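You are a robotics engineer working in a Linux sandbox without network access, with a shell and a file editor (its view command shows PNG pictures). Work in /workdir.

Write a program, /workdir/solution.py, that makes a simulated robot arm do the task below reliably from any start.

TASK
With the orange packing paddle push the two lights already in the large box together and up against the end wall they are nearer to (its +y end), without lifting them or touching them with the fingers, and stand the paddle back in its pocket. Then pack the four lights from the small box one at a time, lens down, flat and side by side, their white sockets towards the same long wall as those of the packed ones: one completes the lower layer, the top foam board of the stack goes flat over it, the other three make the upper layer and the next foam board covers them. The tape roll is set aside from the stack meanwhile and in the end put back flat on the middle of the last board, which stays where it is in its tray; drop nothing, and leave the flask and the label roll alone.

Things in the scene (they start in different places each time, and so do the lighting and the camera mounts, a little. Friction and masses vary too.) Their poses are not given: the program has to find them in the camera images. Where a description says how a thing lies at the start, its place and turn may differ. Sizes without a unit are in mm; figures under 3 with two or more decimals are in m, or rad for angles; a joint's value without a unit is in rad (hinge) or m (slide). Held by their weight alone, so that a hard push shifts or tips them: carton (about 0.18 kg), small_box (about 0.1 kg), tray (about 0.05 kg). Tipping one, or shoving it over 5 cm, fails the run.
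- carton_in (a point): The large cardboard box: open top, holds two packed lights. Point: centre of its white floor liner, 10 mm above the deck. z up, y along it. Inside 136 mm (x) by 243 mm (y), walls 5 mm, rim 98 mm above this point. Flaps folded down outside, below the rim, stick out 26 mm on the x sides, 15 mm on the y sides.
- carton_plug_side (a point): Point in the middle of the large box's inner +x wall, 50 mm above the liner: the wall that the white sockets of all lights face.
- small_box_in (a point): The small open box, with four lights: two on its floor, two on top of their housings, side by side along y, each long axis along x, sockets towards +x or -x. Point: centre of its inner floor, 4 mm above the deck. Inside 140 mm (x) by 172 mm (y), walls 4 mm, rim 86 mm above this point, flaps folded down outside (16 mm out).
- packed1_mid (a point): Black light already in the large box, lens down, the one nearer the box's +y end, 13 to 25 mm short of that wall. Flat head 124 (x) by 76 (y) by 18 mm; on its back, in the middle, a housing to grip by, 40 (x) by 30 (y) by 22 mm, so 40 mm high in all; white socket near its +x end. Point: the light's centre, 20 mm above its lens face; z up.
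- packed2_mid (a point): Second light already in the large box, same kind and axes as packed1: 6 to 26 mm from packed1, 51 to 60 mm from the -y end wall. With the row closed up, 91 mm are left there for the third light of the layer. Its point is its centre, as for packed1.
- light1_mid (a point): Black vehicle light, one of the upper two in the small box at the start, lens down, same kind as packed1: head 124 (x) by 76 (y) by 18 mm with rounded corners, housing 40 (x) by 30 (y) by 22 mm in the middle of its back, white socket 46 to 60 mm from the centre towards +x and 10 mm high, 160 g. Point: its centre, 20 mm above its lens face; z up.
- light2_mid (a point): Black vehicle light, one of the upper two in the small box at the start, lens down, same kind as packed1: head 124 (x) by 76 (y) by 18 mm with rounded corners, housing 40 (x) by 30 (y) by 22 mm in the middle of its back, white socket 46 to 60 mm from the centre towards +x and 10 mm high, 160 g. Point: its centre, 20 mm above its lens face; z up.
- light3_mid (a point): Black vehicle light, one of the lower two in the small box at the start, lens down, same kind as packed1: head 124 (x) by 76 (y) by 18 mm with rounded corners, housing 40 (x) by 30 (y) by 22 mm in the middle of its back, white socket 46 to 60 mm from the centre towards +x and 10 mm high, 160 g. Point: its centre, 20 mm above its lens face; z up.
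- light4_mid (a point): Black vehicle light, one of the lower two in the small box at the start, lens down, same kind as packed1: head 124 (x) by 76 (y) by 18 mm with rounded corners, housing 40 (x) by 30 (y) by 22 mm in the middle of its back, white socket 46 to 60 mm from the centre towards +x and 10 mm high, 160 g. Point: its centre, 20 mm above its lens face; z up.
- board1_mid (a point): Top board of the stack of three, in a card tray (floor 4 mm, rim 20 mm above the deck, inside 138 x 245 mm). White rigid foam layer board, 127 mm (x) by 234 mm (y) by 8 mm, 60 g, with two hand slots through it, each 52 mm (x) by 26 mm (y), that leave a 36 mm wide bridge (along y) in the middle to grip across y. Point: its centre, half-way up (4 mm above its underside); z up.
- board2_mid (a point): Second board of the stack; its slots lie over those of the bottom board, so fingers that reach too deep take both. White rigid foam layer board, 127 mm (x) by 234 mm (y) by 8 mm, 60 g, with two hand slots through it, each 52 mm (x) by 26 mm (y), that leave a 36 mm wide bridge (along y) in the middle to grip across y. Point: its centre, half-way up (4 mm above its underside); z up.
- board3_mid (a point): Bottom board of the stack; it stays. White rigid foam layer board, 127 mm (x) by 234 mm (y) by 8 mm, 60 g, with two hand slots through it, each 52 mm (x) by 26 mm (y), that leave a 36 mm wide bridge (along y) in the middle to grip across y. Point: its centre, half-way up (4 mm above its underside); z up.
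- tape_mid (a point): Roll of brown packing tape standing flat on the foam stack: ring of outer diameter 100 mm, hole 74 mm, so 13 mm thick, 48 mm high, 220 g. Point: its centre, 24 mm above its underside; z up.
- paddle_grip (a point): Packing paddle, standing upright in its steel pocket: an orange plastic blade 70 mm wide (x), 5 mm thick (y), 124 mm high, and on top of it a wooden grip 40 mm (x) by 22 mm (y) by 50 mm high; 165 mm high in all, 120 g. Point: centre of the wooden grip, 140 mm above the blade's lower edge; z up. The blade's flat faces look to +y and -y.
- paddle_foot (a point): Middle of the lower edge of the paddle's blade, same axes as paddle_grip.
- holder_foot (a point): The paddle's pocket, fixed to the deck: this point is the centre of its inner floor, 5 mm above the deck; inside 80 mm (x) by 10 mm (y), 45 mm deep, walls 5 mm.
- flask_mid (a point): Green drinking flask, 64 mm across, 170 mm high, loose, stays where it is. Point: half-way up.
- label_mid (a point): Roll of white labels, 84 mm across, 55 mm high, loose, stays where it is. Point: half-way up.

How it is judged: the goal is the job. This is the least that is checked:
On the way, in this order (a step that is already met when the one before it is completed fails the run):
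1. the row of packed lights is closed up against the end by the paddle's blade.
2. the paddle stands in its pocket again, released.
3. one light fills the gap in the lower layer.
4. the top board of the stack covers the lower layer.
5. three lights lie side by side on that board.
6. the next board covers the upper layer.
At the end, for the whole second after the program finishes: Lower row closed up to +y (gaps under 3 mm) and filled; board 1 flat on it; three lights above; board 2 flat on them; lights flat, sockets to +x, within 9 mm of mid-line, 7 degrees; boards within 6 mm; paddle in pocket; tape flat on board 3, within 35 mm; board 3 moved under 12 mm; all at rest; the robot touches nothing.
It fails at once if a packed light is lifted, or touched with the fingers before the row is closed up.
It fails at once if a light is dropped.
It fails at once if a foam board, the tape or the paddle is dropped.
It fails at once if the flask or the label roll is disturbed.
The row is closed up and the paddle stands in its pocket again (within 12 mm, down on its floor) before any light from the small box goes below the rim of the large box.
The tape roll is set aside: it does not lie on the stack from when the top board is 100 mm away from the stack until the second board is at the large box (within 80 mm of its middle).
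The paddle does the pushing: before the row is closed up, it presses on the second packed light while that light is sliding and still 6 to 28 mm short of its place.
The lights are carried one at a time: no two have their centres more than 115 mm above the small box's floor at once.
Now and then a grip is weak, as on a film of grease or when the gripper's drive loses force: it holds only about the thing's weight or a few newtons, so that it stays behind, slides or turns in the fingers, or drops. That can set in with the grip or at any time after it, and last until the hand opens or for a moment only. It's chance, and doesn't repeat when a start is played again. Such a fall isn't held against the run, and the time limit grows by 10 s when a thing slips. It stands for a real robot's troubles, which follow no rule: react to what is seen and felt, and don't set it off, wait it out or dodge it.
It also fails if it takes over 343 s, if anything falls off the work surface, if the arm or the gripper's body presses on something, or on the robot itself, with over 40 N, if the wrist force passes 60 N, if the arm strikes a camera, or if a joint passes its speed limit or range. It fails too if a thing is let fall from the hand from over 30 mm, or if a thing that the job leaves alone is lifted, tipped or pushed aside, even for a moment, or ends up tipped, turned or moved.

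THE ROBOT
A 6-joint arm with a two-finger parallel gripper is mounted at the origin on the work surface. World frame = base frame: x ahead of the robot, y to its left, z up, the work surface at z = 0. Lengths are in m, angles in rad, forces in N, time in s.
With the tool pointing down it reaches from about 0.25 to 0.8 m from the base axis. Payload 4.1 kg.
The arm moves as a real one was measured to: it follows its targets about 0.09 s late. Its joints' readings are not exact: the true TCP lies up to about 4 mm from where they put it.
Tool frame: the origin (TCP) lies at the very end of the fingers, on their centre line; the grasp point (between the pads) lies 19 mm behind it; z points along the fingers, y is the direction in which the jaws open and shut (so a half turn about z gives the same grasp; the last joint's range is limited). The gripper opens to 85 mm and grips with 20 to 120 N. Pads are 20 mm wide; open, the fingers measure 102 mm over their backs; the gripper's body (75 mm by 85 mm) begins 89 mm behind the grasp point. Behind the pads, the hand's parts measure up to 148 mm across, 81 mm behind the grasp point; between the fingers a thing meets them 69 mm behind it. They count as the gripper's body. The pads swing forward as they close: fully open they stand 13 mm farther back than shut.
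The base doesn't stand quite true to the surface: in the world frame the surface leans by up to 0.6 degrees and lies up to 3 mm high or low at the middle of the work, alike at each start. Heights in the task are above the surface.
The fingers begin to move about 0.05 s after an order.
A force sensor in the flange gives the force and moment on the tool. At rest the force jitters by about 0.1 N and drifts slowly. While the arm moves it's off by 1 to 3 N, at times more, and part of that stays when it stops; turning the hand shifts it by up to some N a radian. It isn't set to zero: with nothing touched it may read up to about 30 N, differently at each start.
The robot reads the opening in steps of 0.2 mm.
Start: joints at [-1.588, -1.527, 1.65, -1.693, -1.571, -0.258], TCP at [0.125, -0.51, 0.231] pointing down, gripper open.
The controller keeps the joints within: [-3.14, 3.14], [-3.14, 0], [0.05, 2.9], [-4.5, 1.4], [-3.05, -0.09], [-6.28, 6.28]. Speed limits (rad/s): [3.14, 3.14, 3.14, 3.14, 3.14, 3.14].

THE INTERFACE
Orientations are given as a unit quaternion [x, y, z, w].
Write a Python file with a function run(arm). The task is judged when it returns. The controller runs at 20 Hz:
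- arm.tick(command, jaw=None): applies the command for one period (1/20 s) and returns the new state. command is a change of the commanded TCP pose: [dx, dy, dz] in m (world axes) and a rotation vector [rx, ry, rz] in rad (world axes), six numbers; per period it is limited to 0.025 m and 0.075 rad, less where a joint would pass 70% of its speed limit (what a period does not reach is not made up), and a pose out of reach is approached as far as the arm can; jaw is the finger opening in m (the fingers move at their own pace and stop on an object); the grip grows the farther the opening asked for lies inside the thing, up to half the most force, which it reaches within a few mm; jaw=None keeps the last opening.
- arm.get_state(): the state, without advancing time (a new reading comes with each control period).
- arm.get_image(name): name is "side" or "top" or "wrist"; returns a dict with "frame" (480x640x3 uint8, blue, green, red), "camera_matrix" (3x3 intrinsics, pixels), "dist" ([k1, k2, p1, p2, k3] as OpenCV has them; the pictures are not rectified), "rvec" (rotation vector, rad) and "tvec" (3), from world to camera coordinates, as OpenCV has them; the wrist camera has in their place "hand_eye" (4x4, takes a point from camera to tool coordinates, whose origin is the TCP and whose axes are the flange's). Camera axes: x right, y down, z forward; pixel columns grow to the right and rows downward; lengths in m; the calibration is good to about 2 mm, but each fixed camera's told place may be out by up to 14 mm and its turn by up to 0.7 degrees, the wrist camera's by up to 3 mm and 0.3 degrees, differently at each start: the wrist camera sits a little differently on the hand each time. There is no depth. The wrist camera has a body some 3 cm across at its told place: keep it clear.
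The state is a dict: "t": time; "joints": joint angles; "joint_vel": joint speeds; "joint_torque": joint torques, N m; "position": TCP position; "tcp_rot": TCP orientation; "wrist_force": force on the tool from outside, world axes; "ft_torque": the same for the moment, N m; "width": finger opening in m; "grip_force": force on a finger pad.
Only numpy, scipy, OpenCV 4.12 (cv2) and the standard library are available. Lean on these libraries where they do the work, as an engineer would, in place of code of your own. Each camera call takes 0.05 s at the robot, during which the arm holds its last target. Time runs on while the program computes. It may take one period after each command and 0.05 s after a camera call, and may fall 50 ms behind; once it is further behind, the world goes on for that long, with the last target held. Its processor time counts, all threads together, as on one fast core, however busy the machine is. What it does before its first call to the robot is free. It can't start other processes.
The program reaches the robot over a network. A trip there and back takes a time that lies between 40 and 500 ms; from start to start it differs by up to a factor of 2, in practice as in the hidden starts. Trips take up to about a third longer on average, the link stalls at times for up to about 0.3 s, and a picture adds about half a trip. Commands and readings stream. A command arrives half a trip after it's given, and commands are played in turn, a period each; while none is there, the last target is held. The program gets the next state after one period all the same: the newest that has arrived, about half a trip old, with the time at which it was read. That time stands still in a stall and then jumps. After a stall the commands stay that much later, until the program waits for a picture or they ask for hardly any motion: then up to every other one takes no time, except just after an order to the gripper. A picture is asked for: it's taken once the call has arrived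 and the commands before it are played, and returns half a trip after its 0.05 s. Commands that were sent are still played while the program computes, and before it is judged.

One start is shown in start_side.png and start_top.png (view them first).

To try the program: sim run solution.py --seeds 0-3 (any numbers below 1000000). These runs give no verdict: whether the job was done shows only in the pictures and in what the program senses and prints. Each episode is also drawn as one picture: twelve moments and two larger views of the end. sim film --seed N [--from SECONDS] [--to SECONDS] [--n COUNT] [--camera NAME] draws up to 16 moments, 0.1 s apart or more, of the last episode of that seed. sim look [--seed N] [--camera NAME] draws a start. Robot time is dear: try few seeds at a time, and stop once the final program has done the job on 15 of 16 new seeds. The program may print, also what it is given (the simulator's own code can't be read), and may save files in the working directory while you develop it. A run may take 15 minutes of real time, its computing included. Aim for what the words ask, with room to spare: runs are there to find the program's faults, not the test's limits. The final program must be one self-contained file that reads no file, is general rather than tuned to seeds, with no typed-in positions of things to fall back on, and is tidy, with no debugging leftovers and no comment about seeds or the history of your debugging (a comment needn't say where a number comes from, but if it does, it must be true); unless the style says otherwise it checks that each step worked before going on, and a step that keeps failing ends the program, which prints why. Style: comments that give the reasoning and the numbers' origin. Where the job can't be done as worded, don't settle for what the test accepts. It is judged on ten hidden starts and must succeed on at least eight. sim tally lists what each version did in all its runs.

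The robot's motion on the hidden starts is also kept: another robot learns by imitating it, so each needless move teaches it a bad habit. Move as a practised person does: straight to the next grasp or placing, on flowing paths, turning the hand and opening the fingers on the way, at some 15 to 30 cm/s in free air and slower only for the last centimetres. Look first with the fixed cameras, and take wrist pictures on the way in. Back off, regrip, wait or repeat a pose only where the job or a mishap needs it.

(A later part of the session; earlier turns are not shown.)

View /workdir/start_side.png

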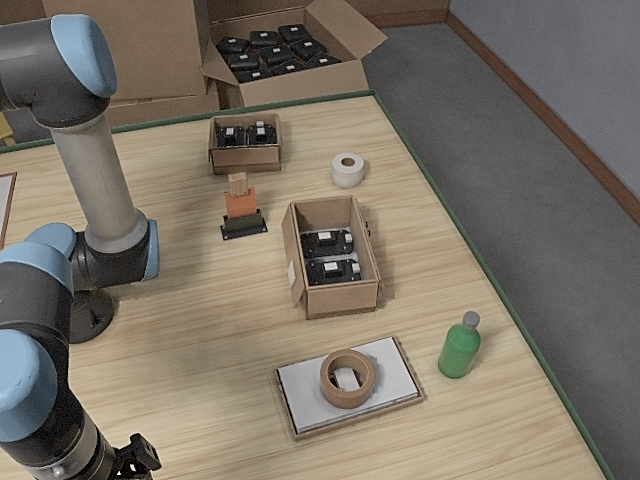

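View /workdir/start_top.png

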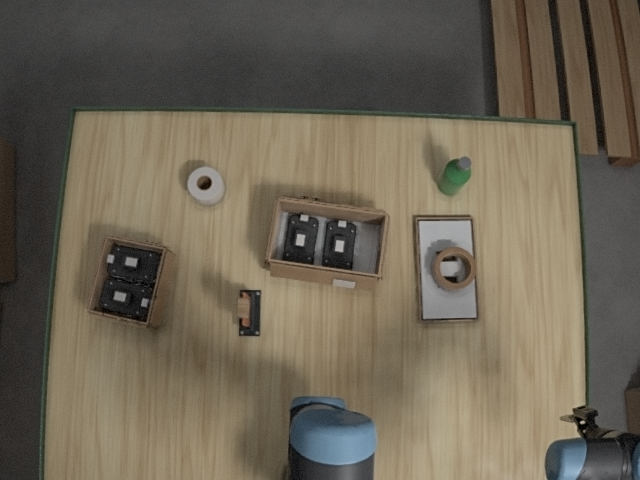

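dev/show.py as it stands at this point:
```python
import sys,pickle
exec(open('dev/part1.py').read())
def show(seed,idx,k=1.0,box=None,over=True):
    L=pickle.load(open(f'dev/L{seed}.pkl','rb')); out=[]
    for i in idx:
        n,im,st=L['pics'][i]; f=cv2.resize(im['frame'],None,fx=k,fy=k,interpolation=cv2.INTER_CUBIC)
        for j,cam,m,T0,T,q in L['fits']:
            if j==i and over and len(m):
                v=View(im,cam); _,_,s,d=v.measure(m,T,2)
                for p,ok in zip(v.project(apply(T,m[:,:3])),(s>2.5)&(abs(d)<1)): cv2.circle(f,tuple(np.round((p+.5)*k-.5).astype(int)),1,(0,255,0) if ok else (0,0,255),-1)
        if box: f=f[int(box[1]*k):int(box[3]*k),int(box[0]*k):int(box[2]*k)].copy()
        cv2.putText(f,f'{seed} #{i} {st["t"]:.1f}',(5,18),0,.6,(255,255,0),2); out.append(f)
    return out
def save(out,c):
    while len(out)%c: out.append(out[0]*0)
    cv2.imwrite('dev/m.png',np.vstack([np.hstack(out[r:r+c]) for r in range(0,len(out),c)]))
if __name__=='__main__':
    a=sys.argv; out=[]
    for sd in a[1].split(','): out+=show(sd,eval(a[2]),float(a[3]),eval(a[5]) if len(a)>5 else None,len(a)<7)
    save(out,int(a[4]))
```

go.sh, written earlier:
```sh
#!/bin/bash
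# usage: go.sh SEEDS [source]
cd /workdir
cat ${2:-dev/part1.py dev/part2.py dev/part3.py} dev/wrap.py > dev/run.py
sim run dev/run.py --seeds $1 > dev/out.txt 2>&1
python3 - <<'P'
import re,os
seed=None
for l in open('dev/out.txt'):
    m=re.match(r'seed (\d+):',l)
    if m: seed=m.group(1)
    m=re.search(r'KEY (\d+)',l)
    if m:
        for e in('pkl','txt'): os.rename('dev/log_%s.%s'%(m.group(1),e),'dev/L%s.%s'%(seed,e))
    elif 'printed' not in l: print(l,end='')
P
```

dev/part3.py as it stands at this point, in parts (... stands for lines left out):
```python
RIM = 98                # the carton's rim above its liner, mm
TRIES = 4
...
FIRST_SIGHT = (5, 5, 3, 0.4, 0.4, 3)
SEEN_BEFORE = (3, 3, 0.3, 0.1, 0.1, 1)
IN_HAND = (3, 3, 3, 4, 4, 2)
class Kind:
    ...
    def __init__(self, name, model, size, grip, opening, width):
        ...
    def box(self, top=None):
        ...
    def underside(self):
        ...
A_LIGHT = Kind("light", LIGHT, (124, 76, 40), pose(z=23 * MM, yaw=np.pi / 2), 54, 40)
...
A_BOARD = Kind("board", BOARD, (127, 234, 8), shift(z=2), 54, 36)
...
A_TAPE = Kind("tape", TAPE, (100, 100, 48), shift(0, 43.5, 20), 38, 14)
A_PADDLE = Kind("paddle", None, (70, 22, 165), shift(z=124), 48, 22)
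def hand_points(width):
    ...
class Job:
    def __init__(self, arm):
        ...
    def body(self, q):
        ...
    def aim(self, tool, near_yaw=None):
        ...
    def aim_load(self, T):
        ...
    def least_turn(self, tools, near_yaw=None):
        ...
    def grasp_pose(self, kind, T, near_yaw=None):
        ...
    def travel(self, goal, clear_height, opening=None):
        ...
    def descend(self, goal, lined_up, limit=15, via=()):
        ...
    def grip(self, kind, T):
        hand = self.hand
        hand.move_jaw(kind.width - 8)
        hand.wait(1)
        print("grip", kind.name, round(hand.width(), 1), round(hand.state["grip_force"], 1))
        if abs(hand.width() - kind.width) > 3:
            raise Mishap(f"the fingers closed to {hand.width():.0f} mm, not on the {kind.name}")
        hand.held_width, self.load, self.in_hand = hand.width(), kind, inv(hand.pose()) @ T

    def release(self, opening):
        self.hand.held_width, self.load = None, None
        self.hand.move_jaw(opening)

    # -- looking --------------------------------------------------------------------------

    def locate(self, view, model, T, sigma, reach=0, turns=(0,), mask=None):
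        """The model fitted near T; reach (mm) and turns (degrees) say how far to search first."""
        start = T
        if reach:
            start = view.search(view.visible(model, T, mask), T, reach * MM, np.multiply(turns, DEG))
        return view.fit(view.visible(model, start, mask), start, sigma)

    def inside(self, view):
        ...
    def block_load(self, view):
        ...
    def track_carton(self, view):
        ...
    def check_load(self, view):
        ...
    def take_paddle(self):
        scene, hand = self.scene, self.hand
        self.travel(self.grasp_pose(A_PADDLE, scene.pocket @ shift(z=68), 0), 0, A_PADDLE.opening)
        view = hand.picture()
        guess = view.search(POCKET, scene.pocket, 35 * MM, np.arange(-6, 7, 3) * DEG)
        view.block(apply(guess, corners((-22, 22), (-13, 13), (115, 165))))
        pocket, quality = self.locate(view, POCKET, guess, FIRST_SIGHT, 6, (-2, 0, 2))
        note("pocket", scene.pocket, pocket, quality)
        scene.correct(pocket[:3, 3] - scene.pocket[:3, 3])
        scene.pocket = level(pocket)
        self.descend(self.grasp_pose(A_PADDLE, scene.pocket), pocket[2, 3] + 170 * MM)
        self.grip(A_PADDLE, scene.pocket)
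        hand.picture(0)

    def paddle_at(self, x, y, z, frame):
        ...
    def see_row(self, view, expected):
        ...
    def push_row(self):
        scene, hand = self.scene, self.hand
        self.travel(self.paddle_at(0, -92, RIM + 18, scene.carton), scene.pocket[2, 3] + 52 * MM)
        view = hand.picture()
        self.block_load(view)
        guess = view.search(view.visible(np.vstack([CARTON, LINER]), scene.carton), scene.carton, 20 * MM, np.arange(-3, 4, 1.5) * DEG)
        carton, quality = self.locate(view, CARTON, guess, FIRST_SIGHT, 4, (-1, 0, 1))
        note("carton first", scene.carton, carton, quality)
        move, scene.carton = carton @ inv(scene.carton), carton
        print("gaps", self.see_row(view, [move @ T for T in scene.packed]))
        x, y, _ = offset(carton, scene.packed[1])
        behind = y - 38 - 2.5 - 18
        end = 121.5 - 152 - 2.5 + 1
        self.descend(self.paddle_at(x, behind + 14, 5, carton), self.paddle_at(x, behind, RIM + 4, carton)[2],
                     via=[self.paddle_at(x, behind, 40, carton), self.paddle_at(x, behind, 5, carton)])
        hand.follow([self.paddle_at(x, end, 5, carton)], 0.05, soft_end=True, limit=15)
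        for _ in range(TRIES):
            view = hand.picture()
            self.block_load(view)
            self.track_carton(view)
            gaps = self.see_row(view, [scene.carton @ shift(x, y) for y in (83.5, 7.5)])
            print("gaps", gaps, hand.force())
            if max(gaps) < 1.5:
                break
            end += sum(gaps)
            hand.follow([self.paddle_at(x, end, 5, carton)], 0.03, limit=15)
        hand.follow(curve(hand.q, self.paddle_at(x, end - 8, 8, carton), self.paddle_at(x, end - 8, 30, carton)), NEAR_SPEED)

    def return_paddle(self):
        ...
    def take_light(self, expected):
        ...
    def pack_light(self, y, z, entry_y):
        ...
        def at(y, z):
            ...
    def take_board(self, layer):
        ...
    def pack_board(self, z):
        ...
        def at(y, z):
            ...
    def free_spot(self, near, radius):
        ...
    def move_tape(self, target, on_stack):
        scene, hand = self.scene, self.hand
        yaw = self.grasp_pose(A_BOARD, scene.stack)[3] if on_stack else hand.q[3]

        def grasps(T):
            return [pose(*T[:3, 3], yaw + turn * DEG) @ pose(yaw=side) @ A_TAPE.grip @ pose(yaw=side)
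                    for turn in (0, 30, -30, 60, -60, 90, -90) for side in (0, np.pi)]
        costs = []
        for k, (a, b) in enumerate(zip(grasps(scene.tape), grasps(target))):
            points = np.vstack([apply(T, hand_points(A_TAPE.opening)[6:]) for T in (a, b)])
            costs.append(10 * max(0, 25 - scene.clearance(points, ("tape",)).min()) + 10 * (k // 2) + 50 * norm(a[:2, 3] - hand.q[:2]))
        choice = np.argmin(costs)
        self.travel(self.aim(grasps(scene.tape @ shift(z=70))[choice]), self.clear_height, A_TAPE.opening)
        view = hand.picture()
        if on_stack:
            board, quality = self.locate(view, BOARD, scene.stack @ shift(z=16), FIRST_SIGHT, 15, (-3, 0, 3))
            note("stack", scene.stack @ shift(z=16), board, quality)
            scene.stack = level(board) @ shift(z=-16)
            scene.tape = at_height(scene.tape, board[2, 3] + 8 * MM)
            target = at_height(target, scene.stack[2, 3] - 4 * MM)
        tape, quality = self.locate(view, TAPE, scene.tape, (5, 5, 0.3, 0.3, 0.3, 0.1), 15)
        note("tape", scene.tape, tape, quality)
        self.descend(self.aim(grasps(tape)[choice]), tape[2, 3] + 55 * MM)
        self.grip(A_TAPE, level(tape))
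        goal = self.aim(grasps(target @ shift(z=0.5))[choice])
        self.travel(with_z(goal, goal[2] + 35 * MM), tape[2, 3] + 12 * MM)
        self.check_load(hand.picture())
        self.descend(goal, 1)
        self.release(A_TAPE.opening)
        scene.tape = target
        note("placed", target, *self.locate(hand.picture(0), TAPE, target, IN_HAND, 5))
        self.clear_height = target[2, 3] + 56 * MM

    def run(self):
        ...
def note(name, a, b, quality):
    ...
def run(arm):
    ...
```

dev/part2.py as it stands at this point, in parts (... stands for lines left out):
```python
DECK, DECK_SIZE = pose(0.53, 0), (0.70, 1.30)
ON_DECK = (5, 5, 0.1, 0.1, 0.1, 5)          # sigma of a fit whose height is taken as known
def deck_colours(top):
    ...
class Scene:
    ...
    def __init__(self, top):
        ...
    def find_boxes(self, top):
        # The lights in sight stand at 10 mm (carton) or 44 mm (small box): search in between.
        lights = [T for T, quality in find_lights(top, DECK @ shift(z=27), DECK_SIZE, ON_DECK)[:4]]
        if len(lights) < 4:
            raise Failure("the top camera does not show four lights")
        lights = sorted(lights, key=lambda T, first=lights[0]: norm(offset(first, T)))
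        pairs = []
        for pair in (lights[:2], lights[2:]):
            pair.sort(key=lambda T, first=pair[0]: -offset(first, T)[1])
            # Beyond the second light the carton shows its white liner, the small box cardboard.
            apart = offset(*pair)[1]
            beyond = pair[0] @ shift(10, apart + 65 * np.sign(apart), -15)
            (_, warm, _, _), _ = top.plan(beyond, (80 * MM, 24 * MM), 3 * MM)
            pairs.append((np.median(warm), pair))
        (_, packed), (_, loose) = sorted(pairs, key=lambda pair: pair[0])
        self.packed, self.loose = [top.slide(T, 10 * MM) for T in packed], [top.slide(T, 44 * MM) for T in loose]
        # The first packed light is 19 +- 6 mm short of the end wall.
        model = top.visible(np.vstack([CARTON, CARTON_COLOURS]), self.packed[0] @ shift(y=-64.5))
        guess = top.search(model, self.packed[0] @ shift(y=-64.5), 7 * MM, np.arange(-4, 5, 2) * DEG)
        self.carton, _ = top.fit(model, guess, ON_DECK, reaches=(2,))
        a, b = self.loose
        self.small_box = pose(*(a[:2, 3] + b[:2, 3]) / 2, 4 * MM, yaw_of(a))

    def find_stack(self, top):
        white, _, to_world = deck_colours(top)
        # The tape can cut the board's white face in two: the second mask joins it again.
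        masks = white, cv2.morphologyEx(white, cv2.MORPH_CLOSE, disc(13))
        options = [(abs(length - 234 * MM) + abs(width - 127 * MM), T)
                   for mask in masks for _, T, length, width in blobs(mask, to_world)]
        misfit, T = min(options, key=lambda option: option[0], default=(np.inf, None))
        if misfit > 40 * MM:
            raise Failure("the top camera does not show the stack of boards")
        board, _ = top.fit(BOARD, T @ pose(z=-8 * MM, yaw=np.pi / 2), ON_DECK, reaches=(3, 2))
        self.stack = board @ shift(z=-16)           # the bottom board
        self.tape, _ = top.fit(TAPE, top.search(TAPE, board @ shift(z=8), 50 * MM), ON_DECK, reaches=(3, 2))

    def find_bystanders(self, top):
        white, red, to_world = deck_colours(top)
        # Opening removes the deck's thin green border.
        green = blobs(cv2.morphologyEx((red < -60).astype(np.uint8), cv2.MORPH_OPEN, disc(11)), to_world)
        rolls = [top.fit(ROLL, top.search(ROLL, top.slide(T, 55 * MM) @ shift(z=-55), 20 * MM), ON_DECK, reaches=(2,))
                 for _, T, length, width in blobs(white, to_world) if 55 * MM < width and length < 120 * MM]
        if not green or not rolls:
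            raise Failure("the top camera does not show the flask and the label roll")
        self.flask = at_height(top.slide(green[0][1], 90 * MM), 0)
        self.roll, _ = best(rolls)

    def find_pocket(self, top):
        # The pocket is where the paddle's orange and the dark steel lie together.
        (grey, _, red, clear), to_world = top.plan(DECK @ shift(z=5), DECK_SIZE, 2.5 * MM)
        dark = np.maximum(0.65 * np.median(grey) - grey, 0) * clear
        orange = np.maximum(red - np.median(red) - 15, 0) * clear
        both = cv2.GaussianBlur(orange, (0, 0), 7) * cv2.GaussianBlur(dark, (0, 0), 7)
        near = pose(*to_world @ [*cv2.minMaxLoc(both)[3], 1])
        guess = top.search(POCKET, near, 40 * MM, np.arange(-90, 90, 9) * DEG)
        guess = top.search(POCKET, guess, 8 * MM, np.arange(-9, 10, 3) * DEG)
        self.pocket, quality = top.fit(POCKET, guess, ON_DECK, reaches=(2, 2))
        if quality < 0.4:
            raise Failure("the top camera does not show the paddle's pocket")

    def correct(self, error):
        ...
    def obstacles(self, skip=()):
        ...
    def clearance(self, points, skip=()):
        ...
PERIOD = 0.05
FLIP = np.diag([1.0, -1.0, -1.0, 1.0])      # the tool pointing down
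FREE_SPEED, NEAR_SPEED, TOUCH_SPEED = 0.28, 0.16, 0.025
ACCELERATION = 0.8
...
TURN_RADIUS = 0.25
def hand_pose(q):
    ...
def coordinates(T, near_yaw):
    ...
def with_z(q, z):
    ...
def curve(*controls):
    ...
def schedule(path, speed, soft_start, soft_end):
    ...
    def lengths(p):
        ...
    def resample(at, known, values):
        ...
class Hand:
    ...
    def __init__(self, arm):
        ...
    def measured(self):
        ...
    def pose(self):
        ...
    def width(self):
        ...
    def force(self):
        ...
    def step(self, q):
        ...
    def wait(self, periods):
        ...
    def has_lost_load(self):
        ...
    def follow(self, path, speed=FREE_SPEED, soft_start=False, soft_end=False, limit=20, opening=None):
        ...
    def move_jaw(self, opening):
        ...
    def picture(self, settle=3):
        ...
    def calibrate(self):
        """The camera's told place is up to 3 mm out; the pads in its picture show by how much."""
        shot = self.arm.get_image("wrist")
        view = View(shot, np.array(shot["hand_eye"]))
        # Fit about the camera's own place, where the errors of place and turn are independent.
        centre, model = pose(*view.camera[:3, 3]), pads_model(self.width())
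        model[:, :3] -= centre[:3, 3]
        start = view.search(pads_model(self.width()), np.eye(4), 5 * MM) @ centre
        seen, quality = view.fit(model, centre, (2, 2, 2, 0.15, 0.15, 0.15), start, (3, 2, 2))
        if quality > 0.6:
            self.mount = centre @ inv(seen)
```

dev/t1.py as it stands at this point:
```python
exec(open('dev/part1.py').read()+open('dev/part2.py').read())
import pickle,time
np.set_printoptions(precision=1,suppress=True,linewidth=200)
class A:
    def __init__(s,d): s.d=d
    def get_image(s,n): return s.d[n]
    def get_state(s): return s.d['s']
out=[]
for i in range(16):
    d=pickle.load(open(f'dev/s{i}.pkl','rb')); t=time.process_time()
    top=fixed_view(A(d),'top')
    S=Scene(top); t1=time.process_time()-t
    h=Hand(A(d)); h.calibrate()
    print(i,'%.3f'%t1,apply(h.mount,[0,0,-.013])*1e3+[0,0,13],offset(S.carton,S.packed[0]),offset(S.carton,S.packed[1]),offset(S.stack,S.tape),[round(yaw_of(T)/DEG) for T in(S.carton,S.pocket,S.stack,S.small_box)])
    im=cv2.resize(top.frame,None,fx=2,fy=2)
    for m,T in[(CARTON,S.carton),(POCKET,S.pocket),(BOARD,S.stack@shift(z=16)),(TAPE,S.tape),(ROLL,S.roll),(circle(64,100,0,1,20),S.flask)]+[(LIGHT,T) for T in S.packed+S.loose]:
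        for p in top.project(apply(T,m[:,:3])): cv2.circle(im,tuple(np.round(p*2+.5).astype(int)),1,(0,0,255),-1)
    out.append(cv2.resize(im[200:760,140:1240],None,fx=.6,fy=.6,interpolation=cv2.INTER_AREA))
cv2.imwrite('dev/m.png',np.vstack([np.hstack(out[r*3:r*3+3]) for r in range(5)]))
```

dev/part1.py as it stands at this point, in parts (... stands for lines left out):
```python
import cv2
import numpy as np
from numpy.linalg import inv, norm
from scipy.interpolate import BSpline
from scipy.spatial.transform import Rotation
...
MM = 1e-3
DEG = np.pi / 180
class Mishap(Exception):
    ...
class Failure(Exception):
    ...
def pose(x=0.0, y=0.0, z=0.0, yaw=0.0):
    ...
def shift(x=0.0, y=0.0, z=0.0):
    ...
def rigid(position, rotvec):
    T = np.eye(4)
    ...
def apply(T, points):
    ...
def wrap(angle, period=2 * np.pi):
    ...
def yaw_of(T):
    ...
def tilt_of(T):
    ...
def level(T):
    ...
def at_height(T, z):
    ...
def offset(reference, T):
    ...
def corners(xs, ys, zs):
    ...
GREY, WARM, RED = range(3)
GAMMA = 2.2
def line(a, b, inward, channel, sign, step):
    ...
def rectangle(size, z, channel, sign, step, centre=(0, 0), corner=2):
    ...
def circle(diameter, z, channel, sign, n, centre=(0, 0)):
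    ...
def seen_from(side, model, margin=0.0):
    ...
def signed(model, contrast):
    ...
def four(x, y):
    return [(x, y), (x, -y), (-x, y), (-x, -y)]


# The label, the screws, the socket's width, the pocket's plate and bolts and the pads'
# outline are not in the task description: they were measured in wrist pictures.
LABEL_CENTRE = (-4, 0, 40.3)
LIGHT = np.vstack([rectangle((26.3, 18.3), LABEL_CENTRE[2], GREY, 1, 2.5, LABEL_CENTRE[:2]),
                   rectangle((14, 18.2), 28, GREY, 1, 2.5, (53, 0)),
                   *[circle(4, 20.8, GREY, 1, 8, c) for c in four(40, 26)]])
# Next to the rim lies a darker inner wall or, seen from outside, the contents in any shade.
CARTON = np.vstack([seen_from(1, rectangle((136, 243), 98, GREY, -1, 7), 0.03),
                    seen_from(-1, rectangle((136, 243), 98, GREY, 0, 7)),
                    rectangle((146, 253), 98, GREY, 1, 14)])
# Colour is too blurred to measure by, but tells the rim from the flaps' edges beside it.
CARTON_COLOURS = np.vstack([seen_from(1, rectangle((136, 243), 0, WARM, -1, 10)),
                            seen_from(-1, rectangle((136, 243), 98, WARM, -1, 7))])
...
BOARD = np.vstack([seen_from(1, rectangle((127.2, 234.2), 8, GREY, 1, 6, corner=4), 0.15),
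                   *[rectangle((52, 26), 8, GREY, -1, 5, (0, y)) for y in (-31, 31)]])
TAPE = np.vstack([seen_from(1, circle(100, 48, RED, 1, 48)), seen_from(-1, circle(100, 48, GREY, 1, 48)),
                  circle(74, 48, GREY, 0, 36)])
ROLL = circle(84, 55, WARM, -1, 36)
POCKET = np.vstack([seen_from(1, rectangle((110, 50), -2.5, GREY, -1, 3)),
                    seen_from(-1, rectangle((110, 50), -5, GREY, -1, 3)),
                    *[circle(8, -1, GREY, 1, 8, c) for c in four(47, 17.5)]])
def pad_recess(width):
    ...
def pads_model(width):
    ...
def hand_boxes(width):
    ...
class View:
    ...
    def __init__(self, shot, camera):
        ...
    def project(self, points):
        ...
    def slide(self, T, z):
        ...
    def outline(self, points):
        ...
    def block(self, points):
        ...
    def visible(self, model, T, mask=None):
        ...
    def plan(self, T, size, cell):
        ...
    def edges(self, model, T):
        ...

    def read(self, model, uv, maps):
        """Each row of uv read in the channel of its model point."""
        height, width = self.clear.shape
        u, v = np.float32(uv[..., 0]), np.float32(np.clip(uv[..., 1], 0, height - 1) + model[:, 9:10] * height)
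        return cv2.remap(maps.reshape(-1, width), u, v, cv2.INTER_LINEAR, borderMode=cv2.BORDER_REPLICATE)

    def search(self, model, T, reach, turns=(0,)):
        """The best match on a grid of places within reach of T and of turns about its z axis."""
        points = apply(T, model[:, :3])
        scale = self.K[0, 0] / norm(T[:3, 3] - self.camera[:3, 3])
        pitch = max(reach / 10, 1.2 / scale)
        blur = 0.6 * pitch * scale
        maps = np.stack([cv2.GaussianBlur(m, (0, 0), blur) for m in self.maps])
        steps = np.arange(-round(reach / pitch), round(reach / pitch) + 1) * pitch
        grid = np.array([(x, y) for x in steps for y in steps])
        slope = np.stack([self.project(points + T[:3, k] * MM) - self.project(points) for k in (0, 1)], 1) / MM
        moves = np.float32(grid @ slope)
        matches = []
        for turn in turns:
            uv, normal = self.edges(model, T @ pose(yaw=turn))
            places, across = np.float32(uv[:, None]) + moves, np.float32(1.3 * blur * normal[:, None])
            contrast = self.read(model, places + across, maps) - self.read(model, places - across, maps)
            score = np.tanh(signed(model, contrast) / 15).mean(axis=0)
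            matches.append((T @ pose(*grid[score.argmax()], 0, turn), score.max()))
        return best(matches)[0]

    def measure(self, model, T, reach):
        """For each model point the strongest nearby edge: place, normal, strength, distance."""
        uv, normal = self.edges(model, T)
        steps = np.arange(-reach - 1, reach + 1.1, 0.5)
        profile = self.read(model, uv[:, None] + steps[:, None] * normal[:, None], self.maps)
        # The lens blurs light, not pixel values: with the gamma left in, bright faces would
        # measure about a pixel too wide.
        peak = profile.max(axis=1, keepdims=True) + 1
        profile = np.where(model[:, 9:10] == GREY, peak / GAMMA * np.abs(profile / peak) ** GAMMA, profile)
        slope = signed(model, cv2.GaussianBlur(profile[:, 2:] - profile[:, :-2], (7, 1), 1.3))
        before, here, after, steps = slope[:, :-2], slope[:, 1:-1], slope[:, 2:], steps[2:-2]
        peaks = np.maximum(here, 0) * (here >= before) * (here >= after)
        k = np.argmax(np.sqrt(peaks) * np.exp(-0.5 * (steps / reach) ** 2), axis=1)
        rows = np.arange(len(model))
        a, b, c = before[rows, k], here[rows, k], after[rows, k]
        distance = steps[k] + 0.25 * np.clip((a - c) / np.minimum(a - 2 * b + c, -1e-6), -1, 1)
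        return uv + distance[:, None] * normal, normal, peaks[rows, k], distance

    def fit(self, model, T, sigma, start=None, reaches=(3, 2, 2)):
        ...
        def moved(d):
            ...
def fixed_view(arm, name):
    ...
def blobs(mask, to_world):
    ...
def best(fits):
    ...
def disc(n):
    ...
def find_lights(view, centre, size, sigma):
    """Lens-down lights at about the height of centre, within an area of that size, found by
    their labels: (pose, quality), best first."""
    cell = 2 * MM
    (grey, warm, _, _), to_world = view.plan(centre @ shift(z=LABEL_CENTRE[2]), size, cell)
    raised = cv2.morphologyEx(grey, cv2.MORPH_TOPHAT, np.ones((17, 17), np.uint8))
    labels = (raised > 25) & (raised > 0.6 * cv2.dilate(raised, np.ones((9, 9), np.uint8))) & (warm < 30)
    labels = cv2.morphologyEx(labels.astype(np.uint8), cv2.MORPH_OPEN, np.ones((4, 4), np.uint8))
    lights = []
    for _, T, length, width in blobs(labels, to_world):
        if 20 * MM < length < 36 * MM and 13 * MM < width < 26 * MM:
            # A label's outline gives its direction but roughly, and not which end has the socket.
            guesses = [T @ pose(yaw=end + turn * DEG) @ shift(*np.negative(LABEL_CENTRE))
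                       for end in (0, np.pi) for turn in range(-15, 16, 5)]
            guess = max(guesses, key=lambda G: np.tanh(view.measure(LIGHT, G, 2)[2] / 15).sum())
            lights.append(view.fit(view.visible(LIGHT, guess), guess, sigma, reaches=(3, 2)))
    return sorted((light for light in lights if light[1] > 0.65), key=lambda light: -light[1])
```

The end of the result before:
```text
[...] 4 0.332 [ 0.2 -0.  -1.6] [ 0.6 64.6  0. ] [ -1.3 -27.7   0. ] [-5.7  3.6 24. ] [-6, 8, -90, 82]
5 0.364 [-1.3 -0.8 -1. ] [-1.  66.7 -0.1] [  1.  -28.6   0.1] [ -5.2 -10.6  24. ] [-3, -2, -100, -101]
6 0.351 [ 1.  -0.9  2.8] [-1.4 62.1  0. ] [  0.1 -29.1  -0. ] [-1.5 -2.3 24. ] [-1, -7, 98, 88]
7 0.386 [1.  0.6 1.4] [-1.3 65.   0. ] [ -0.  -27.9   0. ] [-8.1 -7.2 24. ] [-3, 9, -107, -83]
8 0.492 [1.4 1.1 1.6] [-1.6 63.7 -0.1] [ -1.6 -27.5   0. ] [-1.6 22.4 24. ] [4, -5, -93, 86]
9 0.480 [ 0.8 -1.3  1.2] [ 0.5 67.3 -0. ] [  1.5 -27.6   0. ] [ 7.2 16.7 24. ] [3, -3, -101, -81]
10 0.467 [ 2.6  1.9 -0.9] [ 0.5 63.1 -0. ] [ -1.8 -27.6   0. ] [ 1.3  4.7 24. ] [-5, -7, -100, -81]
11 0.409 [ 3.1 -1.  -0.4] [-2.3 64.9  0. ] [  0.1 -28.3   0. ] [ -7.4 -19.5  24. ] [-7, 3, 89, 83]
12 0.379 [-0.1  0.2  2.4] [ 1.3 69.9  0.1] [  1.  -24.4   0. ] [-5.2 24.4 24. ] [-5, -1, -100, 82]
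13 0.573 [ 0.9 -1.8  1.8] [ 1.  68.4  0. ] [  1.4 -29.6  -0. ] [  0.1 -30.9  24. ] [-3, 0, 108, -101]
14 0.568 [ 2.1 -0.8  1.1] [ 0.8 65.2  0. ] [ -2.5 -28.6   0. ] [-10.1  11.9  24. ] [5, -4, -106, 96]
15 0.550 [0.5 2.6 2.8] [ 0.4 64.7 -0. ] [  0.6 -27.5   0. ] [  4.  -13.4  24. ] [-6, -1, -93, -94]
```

```bash
cd /workdir; python3 - <<'E'
s=open('dev/part3.py').read()
s=s.replace("np.vstack([CARTON, LINER])","np.vstack([CARTON, CARTON_COLOURS])")
s=s.replace("if abs(hand.width() - kind.width) > 3:","if not -5 < hand.width() - kind.width < 2:")
s=s.replace("kind.width - 8","kind.width - 10")
s=s.replace(", 5, carton)",", 7, carton)").replace("end - 8, 8,","end - 8, 9,")
s=s.replace('''        if on_stack:
            board,''','''        scene.tape = view.search(view.visible(TAPE, scene.tape), scene.tape, 18 * MM)
        clear = view.clear.copy()
        if on_stack:
            view.block(apply(scene.tape, np.vstack([circle(104, z, 0, 0, 16)[:, :3] for z in (0, 48)])))
            board,''')
s=s.replace('''        tape, quality = self.locate(view, TAPE, scene.tape, (5, 5, 0.3, 0.3, 0.3, 0.1), 15)''','''        view.clear = clear
        tape, quality = self.locate(view, TAPE, scene.tape, (5, 5, 0.3, 0.3, 0.3, 0.1), 4)''')
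open('dev/part3.py','w').write(s)
E
time dev/go.sh 0; cat dev/L0.txt
```

```text
seed 0: ran (17.72 s, 0.47 s of it while the program computed)
  peaks (forces smoothed over 0.04 s; joint_speed as a share of its limit): {'wrist_N': 5.28, 'joint_speed': 0.25}
seed 0 drawn, picture: /workdir/pics/film_20_0.png
1 run
   3.7 #2 pocket [-7.4 -2.7  0.1] [-0.   0.   1.1] 0.97
   5.0 #2 grip paddle 19.9 59.8
   7.3 #4 carton first [-2.4  2.9 -1.5] [-0.1 -0.1  1. ] 0.84
   7.4 #4 packed [-1.7 66.1  0.1] [ 0.  -0.   0.2] 1.0
   7.4 #4 packed [ -0.6 -25.5   0. ] [ 0.  -0.   0.6] 1.0
   7.4 #4 gaps (np.float64(17.430914454401773), np.float64(15.590465811155397))
   9.9 #5 carton [0.7 0.2 0.4] [ 0. -0. -0.] 0.99
  10.0 #5 packed [-1.7 83.6  0. ] [-0.   0.1 -0.2] 1.0
  10.0 #5 packed [-0.7  7.5  0.1] [ 0.   0.1 -0.1] 1.0
  10.0 #5 gaps (np.float64(-0.08528432431272392), np.float64(0.10073970127383802)) [  0.84755013 -10.18433287  27.73935032]
  16.4 #8 Traceback (most recent call last):
  File "/workdir/dev/run.py", line 1011, in run
    try: _run(A)
         ~~~~^^^
  File "/workdir/dev/run.py", line 987, in run
    Job(arm).run()
    ~~~~~~~~~~~~^^
  File "/workdir/dev/run.py", line 963, in run
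    under = [self.take_light(scene.loose[0]) @ shift(z=-40)]
             ~~~~~~~~~~~~~~~^^^^^^^^^^^^^^^^
  File "/workdir/dev/run.py", line 852, in take_light
    light, quality = found[0]
                     ~~~~~^^^
IndexError: list index out of range


real	0m51.907s
user	0m0.090s
sys	0m0.024s
```

```bash
cd /workdir; python3 dev/show.py 0 [5,6,7,8] 1.5 2
```

View /workdir/dev/m.png

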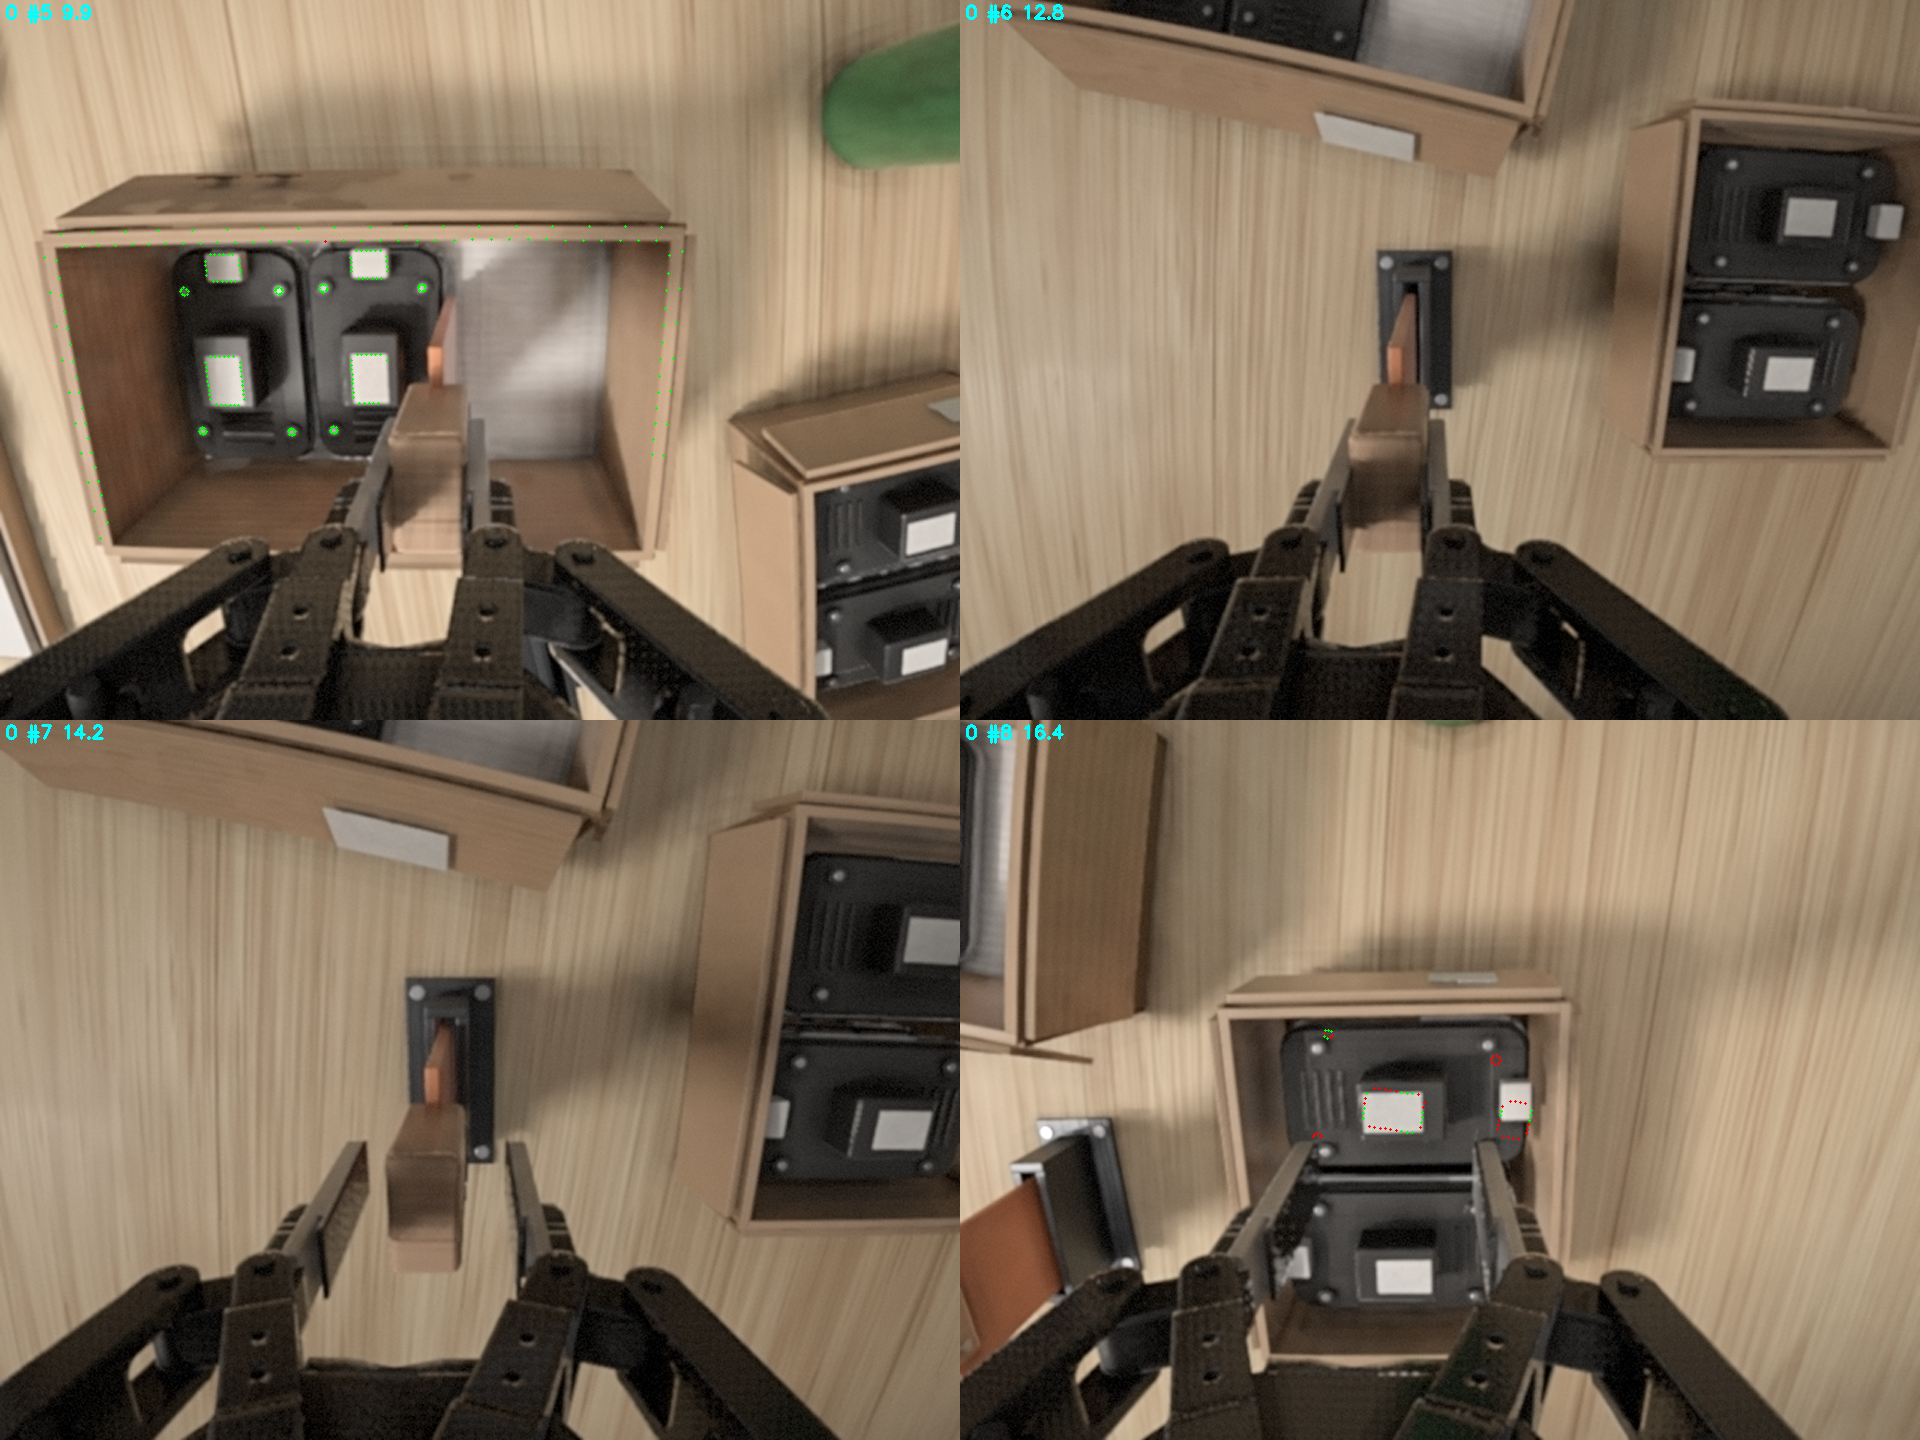

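```bash
cd /workdir; python3 - <<'E'
import re
s=open('dev/part1.py').read()
a=s.index("    def search("); b=s.index("    def measure(")
s=s[:a]+'''    def search(self, model, T, reach, turn=0, ends=(0,)):
        """The best match on a grid of places within reach (mm) of T and of turns about its
        z axis, up to turn (degrees) either side of each of the ends."""
        if len(model) < 12:
            return T
        points = apply(T, model[:, :3])
        scale = self.K[0, 0] / norm(points.mean(axis=0) - self.camera[:3, 3])
        pitch = max(reach * MM / 10, 1.2 / scale)
        blur = 0.6 * pitch * scale
        maps = np.stack([cv2.GaussianBlur(m, (0, 0), blur) for m in self.maps])

        def spread(limit, step):
            return np.arange(-np.ceil(limit / step), np.ceil(limit / step) + 1) * step

        grid = np.array([(x, y) for x in spread(reach * MM, pitch) for y in spread(reach * MM, pitch)])
        slope = np.stack([self.project(points + T[:3, k] * MM) - self.project(points) for k in (0, 1)], 1) / MM
        moves = np.float32(grid @ slope)
        matches = []
        for yaw in np.add.outer(ends, spread(turn * DEG, 2 * pitch / norm(model[:, :2], axis=1).max())).flat:
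            uv, normal = self.edges(model, T @ pose(yaw=yaw))
            places, across = np.float32(uv[:, None]) + moves, np.float32(1.3 * blur * normal[:, None])
            contrast = self.read(model, places + across, maps) - self.read(model, places - across, maps)
            score = np.tanh(signed(model, contrast) / 15).mean(axis=0)
            matches.append((T @ pose(*grid[score.argmax()], 0, yaw), score.max()))
        return best(matches)[0]

'''+s[b:]
a=s.index("            guesses = [T @ pose(yaw=end"); b=s.index("            lights.append(")
s=s[:a]+'''            guess = view.search(LIGHT_FROM_LABEL, T, 2, 15, (0, np.pi)) @ shift(*np.negative(LABEL_CENTRE))
'''+s[b:]
s=s.replace("# Next to the rim","LIGHT_FROM_LABEL = np.c_[LIGHT[:, :3] - np.multiply(LABEL_CENTRE, MM), LIGHT[:, 3:]]\n# Next to the rim")
open('dev/part1.py','w').write(s)
s=open('dev/part2.py').read()
s=s.replace("7 * MM, np.arange(-4, 5, 2) * DEG)","7, 4)").replace("shift(z=8), 50 * MM)","shift(z=8), 50)").replace("shift(z=-55), 20 * MM)","shift(z=-55), 20)")
s=s.replace("40 * MM, np.arange(-90, 90, 9) * DEG)","40, 90)").replace("8 * MM, np.arange(-9, 10, 3) * DEG)","8, 9)").replace("np.eye(4), 5 * MM)","np.eye(4), 5)")
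open('dev/part2.py','w').write(s)
s=open('dev/part3.py').read()
s=s.replace("reach=0, turns=(0,), mask","reach=0, turn=0, mask").replace("T, reach * MM, np.multiply(turns, DEG))","T, reach, turn)")
s=s.replace("35 * MM, np.arange(-6, 7, 3) * DEG)","35, 6)").replace("20 * MM, np.arange(-3, 4, 1.5) * DEG)","20, 3)").replace("scene.tape, 18 * MM)","scene.tape, 18)")
s=re.sub(r"\(-(\d), 0, \d\)",r"\1",s).replace("5, (0,))","5)")
open('dev/part3.py','w').write(s)
E
grep -n "locate(" dev/part3.py | cut -c1-170; python3 dev/t1.py | cut -c1-150;  time dev/go.sh 0; cat dev/L0.txt
```

```text
129:    def locate(self, view, model, T, sigma, reach=0, turn=0, mask=None):
151:        seen, quality = self.locate(view, self.load.model, expected, IN_HAND)
162:        pocket, quality = self.locate(view, POCKET, guess, FIRST_SIGHT, 6, 2)
175:        row = [self.locate(view, LIGHT, at_height(T, (scene.carton @ shift(*offset(scene.carton, T)[:2]))[2, 3]), (5, 5, 0.3, 0.2, 0.2, 3), 12, 4, inside) for T in ex
188:        carton, quality = self.locate(view, CARTON, guess, FIRST_SIGHT, 4, 1)
249:        note("placed", target, *self.locate(view, LIGHT, target, IN_HAND, 8, 4))
257:        board, quality = self.locate(view, BOARD, expected, FIRST_SIGHT, 8, 2)
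282:        note("placed", target, *self.locate(view, BOARD, target, IN_HAND, 5))
313:            board, quality = self.locate(view, BOARD, scene.stack @ shift(z=16), FIRST_SIGHT, 15, 3)
319:        tape, quality = self.locate(view, TAPE, scene.tape, (5, 5, 0.3, 0.3, 0.3, 0.1), 4)
329:        note("placed", target, *self.locate(hand.picture(0), TAPE, target, IN_HAND, 5))
0 0.600 [ 2.2 -0.7  2. ] [-2.5 66.2  0. ] [ -1.5 -25.2   0. ] [ 4.6 25.7 24. ] [-7, 6, -94, -85]
1 0.423 [2.2 2.  1. ] [-1.7 65.2  0. ] [  0.2 -25.9   0. ] [ 6.3  0.3 24. ] [6, -6, 92, -92]
2 0.396 [ 3.  -0.7  0.1] [-1.2 67.2  0.1] [  0.8 -28.5  -0. ] [ 0.5 20.9 24. ] [-6, 8, -95, -99]
3 0.436 [ 0.6 -0.3  2.1] [ 0.7 62.2  0. ] [ -0.3 -28.2  -0. ] [  0.3 -18.   24. ] [1, -4, 97, -97]
4 0.363 [ 0.2 -0.  -1.6] [ 0.5 64.6  0. ] [ -1.3 -27.7   0. ] [-5.7  3.6 24. ] [-6, 8, -90, 82]
5 0.404 [-1.3 -0.8 -1. ] [-1.  66.7 -0.1] [  1.  -28.6   0.1] [ -5.2 -10.6  24. ] [-3, -2, -100, -101]
6 0.397 [ 1.  -0.9  2.8] [-1.4 62.1  0. ] [  0.  -29.1  -0. ] [-1.5 -2.3 24. ] [-1, -7, 98, 88]
7 0.445 [1.  0.6 1.4] [-1.3 65.1  0. ] [ -0.1 -27.9   0. ] [-8.1 -7.2 24. ] [-3, 9, -107, -83]
8 0.379 [1.4 1.1 1.6] [-1.6 63.7 -0.1] [ -1.6 -27.6   0. ] [-1.6 22.4 24. ] [4, -5, -93, 86]
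9 0.525 [ 0.8 -1.3  1.2] [ 0.4 67.3 -0. ] [  1.5 -27.6   0. ] [ 7.2 16.7 24. ] [3, -3, -101, -81]
10 0.410 [ 2.6  1.9 -0.9] [ 0.5 63.1  0. ] [ -1.8 -27.6   0. ] [ 1.3  4.7 24. ] [-5, -7, -100, -81]
11 0.364 [ 3.1 -1.  -0.4] [-2.3 64.9  0. ] [  0.1 -28.3   0. ] [ -7.4 -19.5  24. ] [-7, 3, 89, 83]
12 0.338 [-0.1  0.2  2.4] [ 1.4 69.6  0.1] [  1.  -24.7   0. ] [-5.2 24.4 24. ] [-5, -1, -100, 82]
13 0.428 [ 0.9 -1.8  1.8] [ 1.  69.2 -0.1] [  1.3 -28.7  -0. ] [  0.1 -30.9  24. ] [-3, 0, 108, -101]
14 0.587 [ 2.1 -0.8  1.1] [ 0.7 65.2  0. ] [ -2.5 -28.6   0. ] [-10.1  11.9  24. ] [5, -4, -106, 96]
15 0.503 [0.5 2.6 2.8] [ 0.3 64.7 -0. ] [  0.6 -27.5   0. ] [  4.  -13.4  24. ] [-6, -1, -93, -94]
seed 0: ran (34.68 s, 0.54 s of it while the program computed)
  peaks (forces smoothed over 0.04 s; joint_speed as a share of its limit): {'wrist_N': 11.25, 'joint_speed': 0.27}
seed 0 drawn, picture: /workdir/pics/film_21_0.png
1 run
   3.8 #2 pocket [-7.4 -2.7  0.2] [-0.   0.   1.1] 0.96
   5.1 #2 grip paddle 19.9 59.8
   7.4 #4 carton first [-2.4  2.9 -1.4] [-0.1 -0.1  1. ] 0.84
   7.5 #4 packed [-1.7 66.1  0.1] [0.  0.  0.2] 0.99
   7.5 #4 packed [ -0.6 -25.5   0. ] [ 0.  -0.   0.5] 1.0
   7.5 #4 gaps (np.float64(17.44616142912848), np.float64(15.546757743029048))
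  10.0 #5 carton [0.7 0.2 0.4] [ 0. -0. -0.] 0.98
  10.1 #5 packed [-1.7 83.6  0. ] [-0.   0.1 -0.2] 1.0
  10.1 #5 packed [-0.6  7.5  0.1] [ 0.   0.1 -0.1] 1.0
  10.1 #5 gaps (np.float64(-0.10711241975359087), np.float64(0.09444749510488748)) [  0.4914026 -10.13988    27.3184039]
  16.5 #8 light [-1.7  1.1 -0.9] [0.  0.3 1. ] 1.0
  17.8 #8 grip light 36.3 60.6
  20.2 #9 in hand [-0.5  0.3 -0.7] [-0.4  1.2 -0.4] 1.0
  20.2 #9 carton [-0.1 -0.  -0.3] [-0. -0.  0.] 1.0
  21.8 #10 carton [ 0.4 -0.   0.1] [-0.1 -0.  -0.1] 1.0
  21.8 #10 placed [-0.9  0.1  0.1] [-0.4  1.6 -0.4] 1.0
  24.8 #11 stack [-3.1 -6.   0. ] [ 0.7 -0.1  1.1] 1.0
  24.8 #11 tape [-3.9 -1.2 -0.2] [-0.2  0.  -0. ] 0.53
  26.2 #11 grip tape 9.2 55.9
  28.1 #12 in hand [ 2.7 -0.9  0.2] [-0.5 -3.8 -0. ] 0.43
  29.7 #13 placed [-2.  -1.1 -0.9] [-3.1  0.3 -0. ] 0.52
  31.7 #14 board [-0.7 -0.1  0.2] [ 0.1 -0.2  0.3] 0.98
  33.1 #14 grip board 31.0 61.4
  33.1 #14 Traceback (most recent call last):
  File "/workdir/dev/run.py", line 1016, in run
    try: _run(A)
         ~~~~^^^
  File "/workdir/dev/run.py", line 992, in run
    Job(arm).run()
    ~~~~~~~~~~~~^^
  File "/workdir/dev/run.py", line 972, in run
    self.take_board(2)
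    ~~~~~~~~~~~~~~~^^^
  File "/workdir/dev/run.py", line 893, in take_board
    self.grip(A_BOARD, board)
    ~~~~~~~~~^^^^^^^^^^^^^^^^
  File "/workdir/dev/run.py", line 751, in grip
    raise Mishap(f"the fingers closed to {hand.width():.0f} mm, not on the {kind.name}")
program.Mishap: the fingers closed to 31 mm, not on the board


real	1m56.805s
user	0m0.116s
sys	0m0.015s
```

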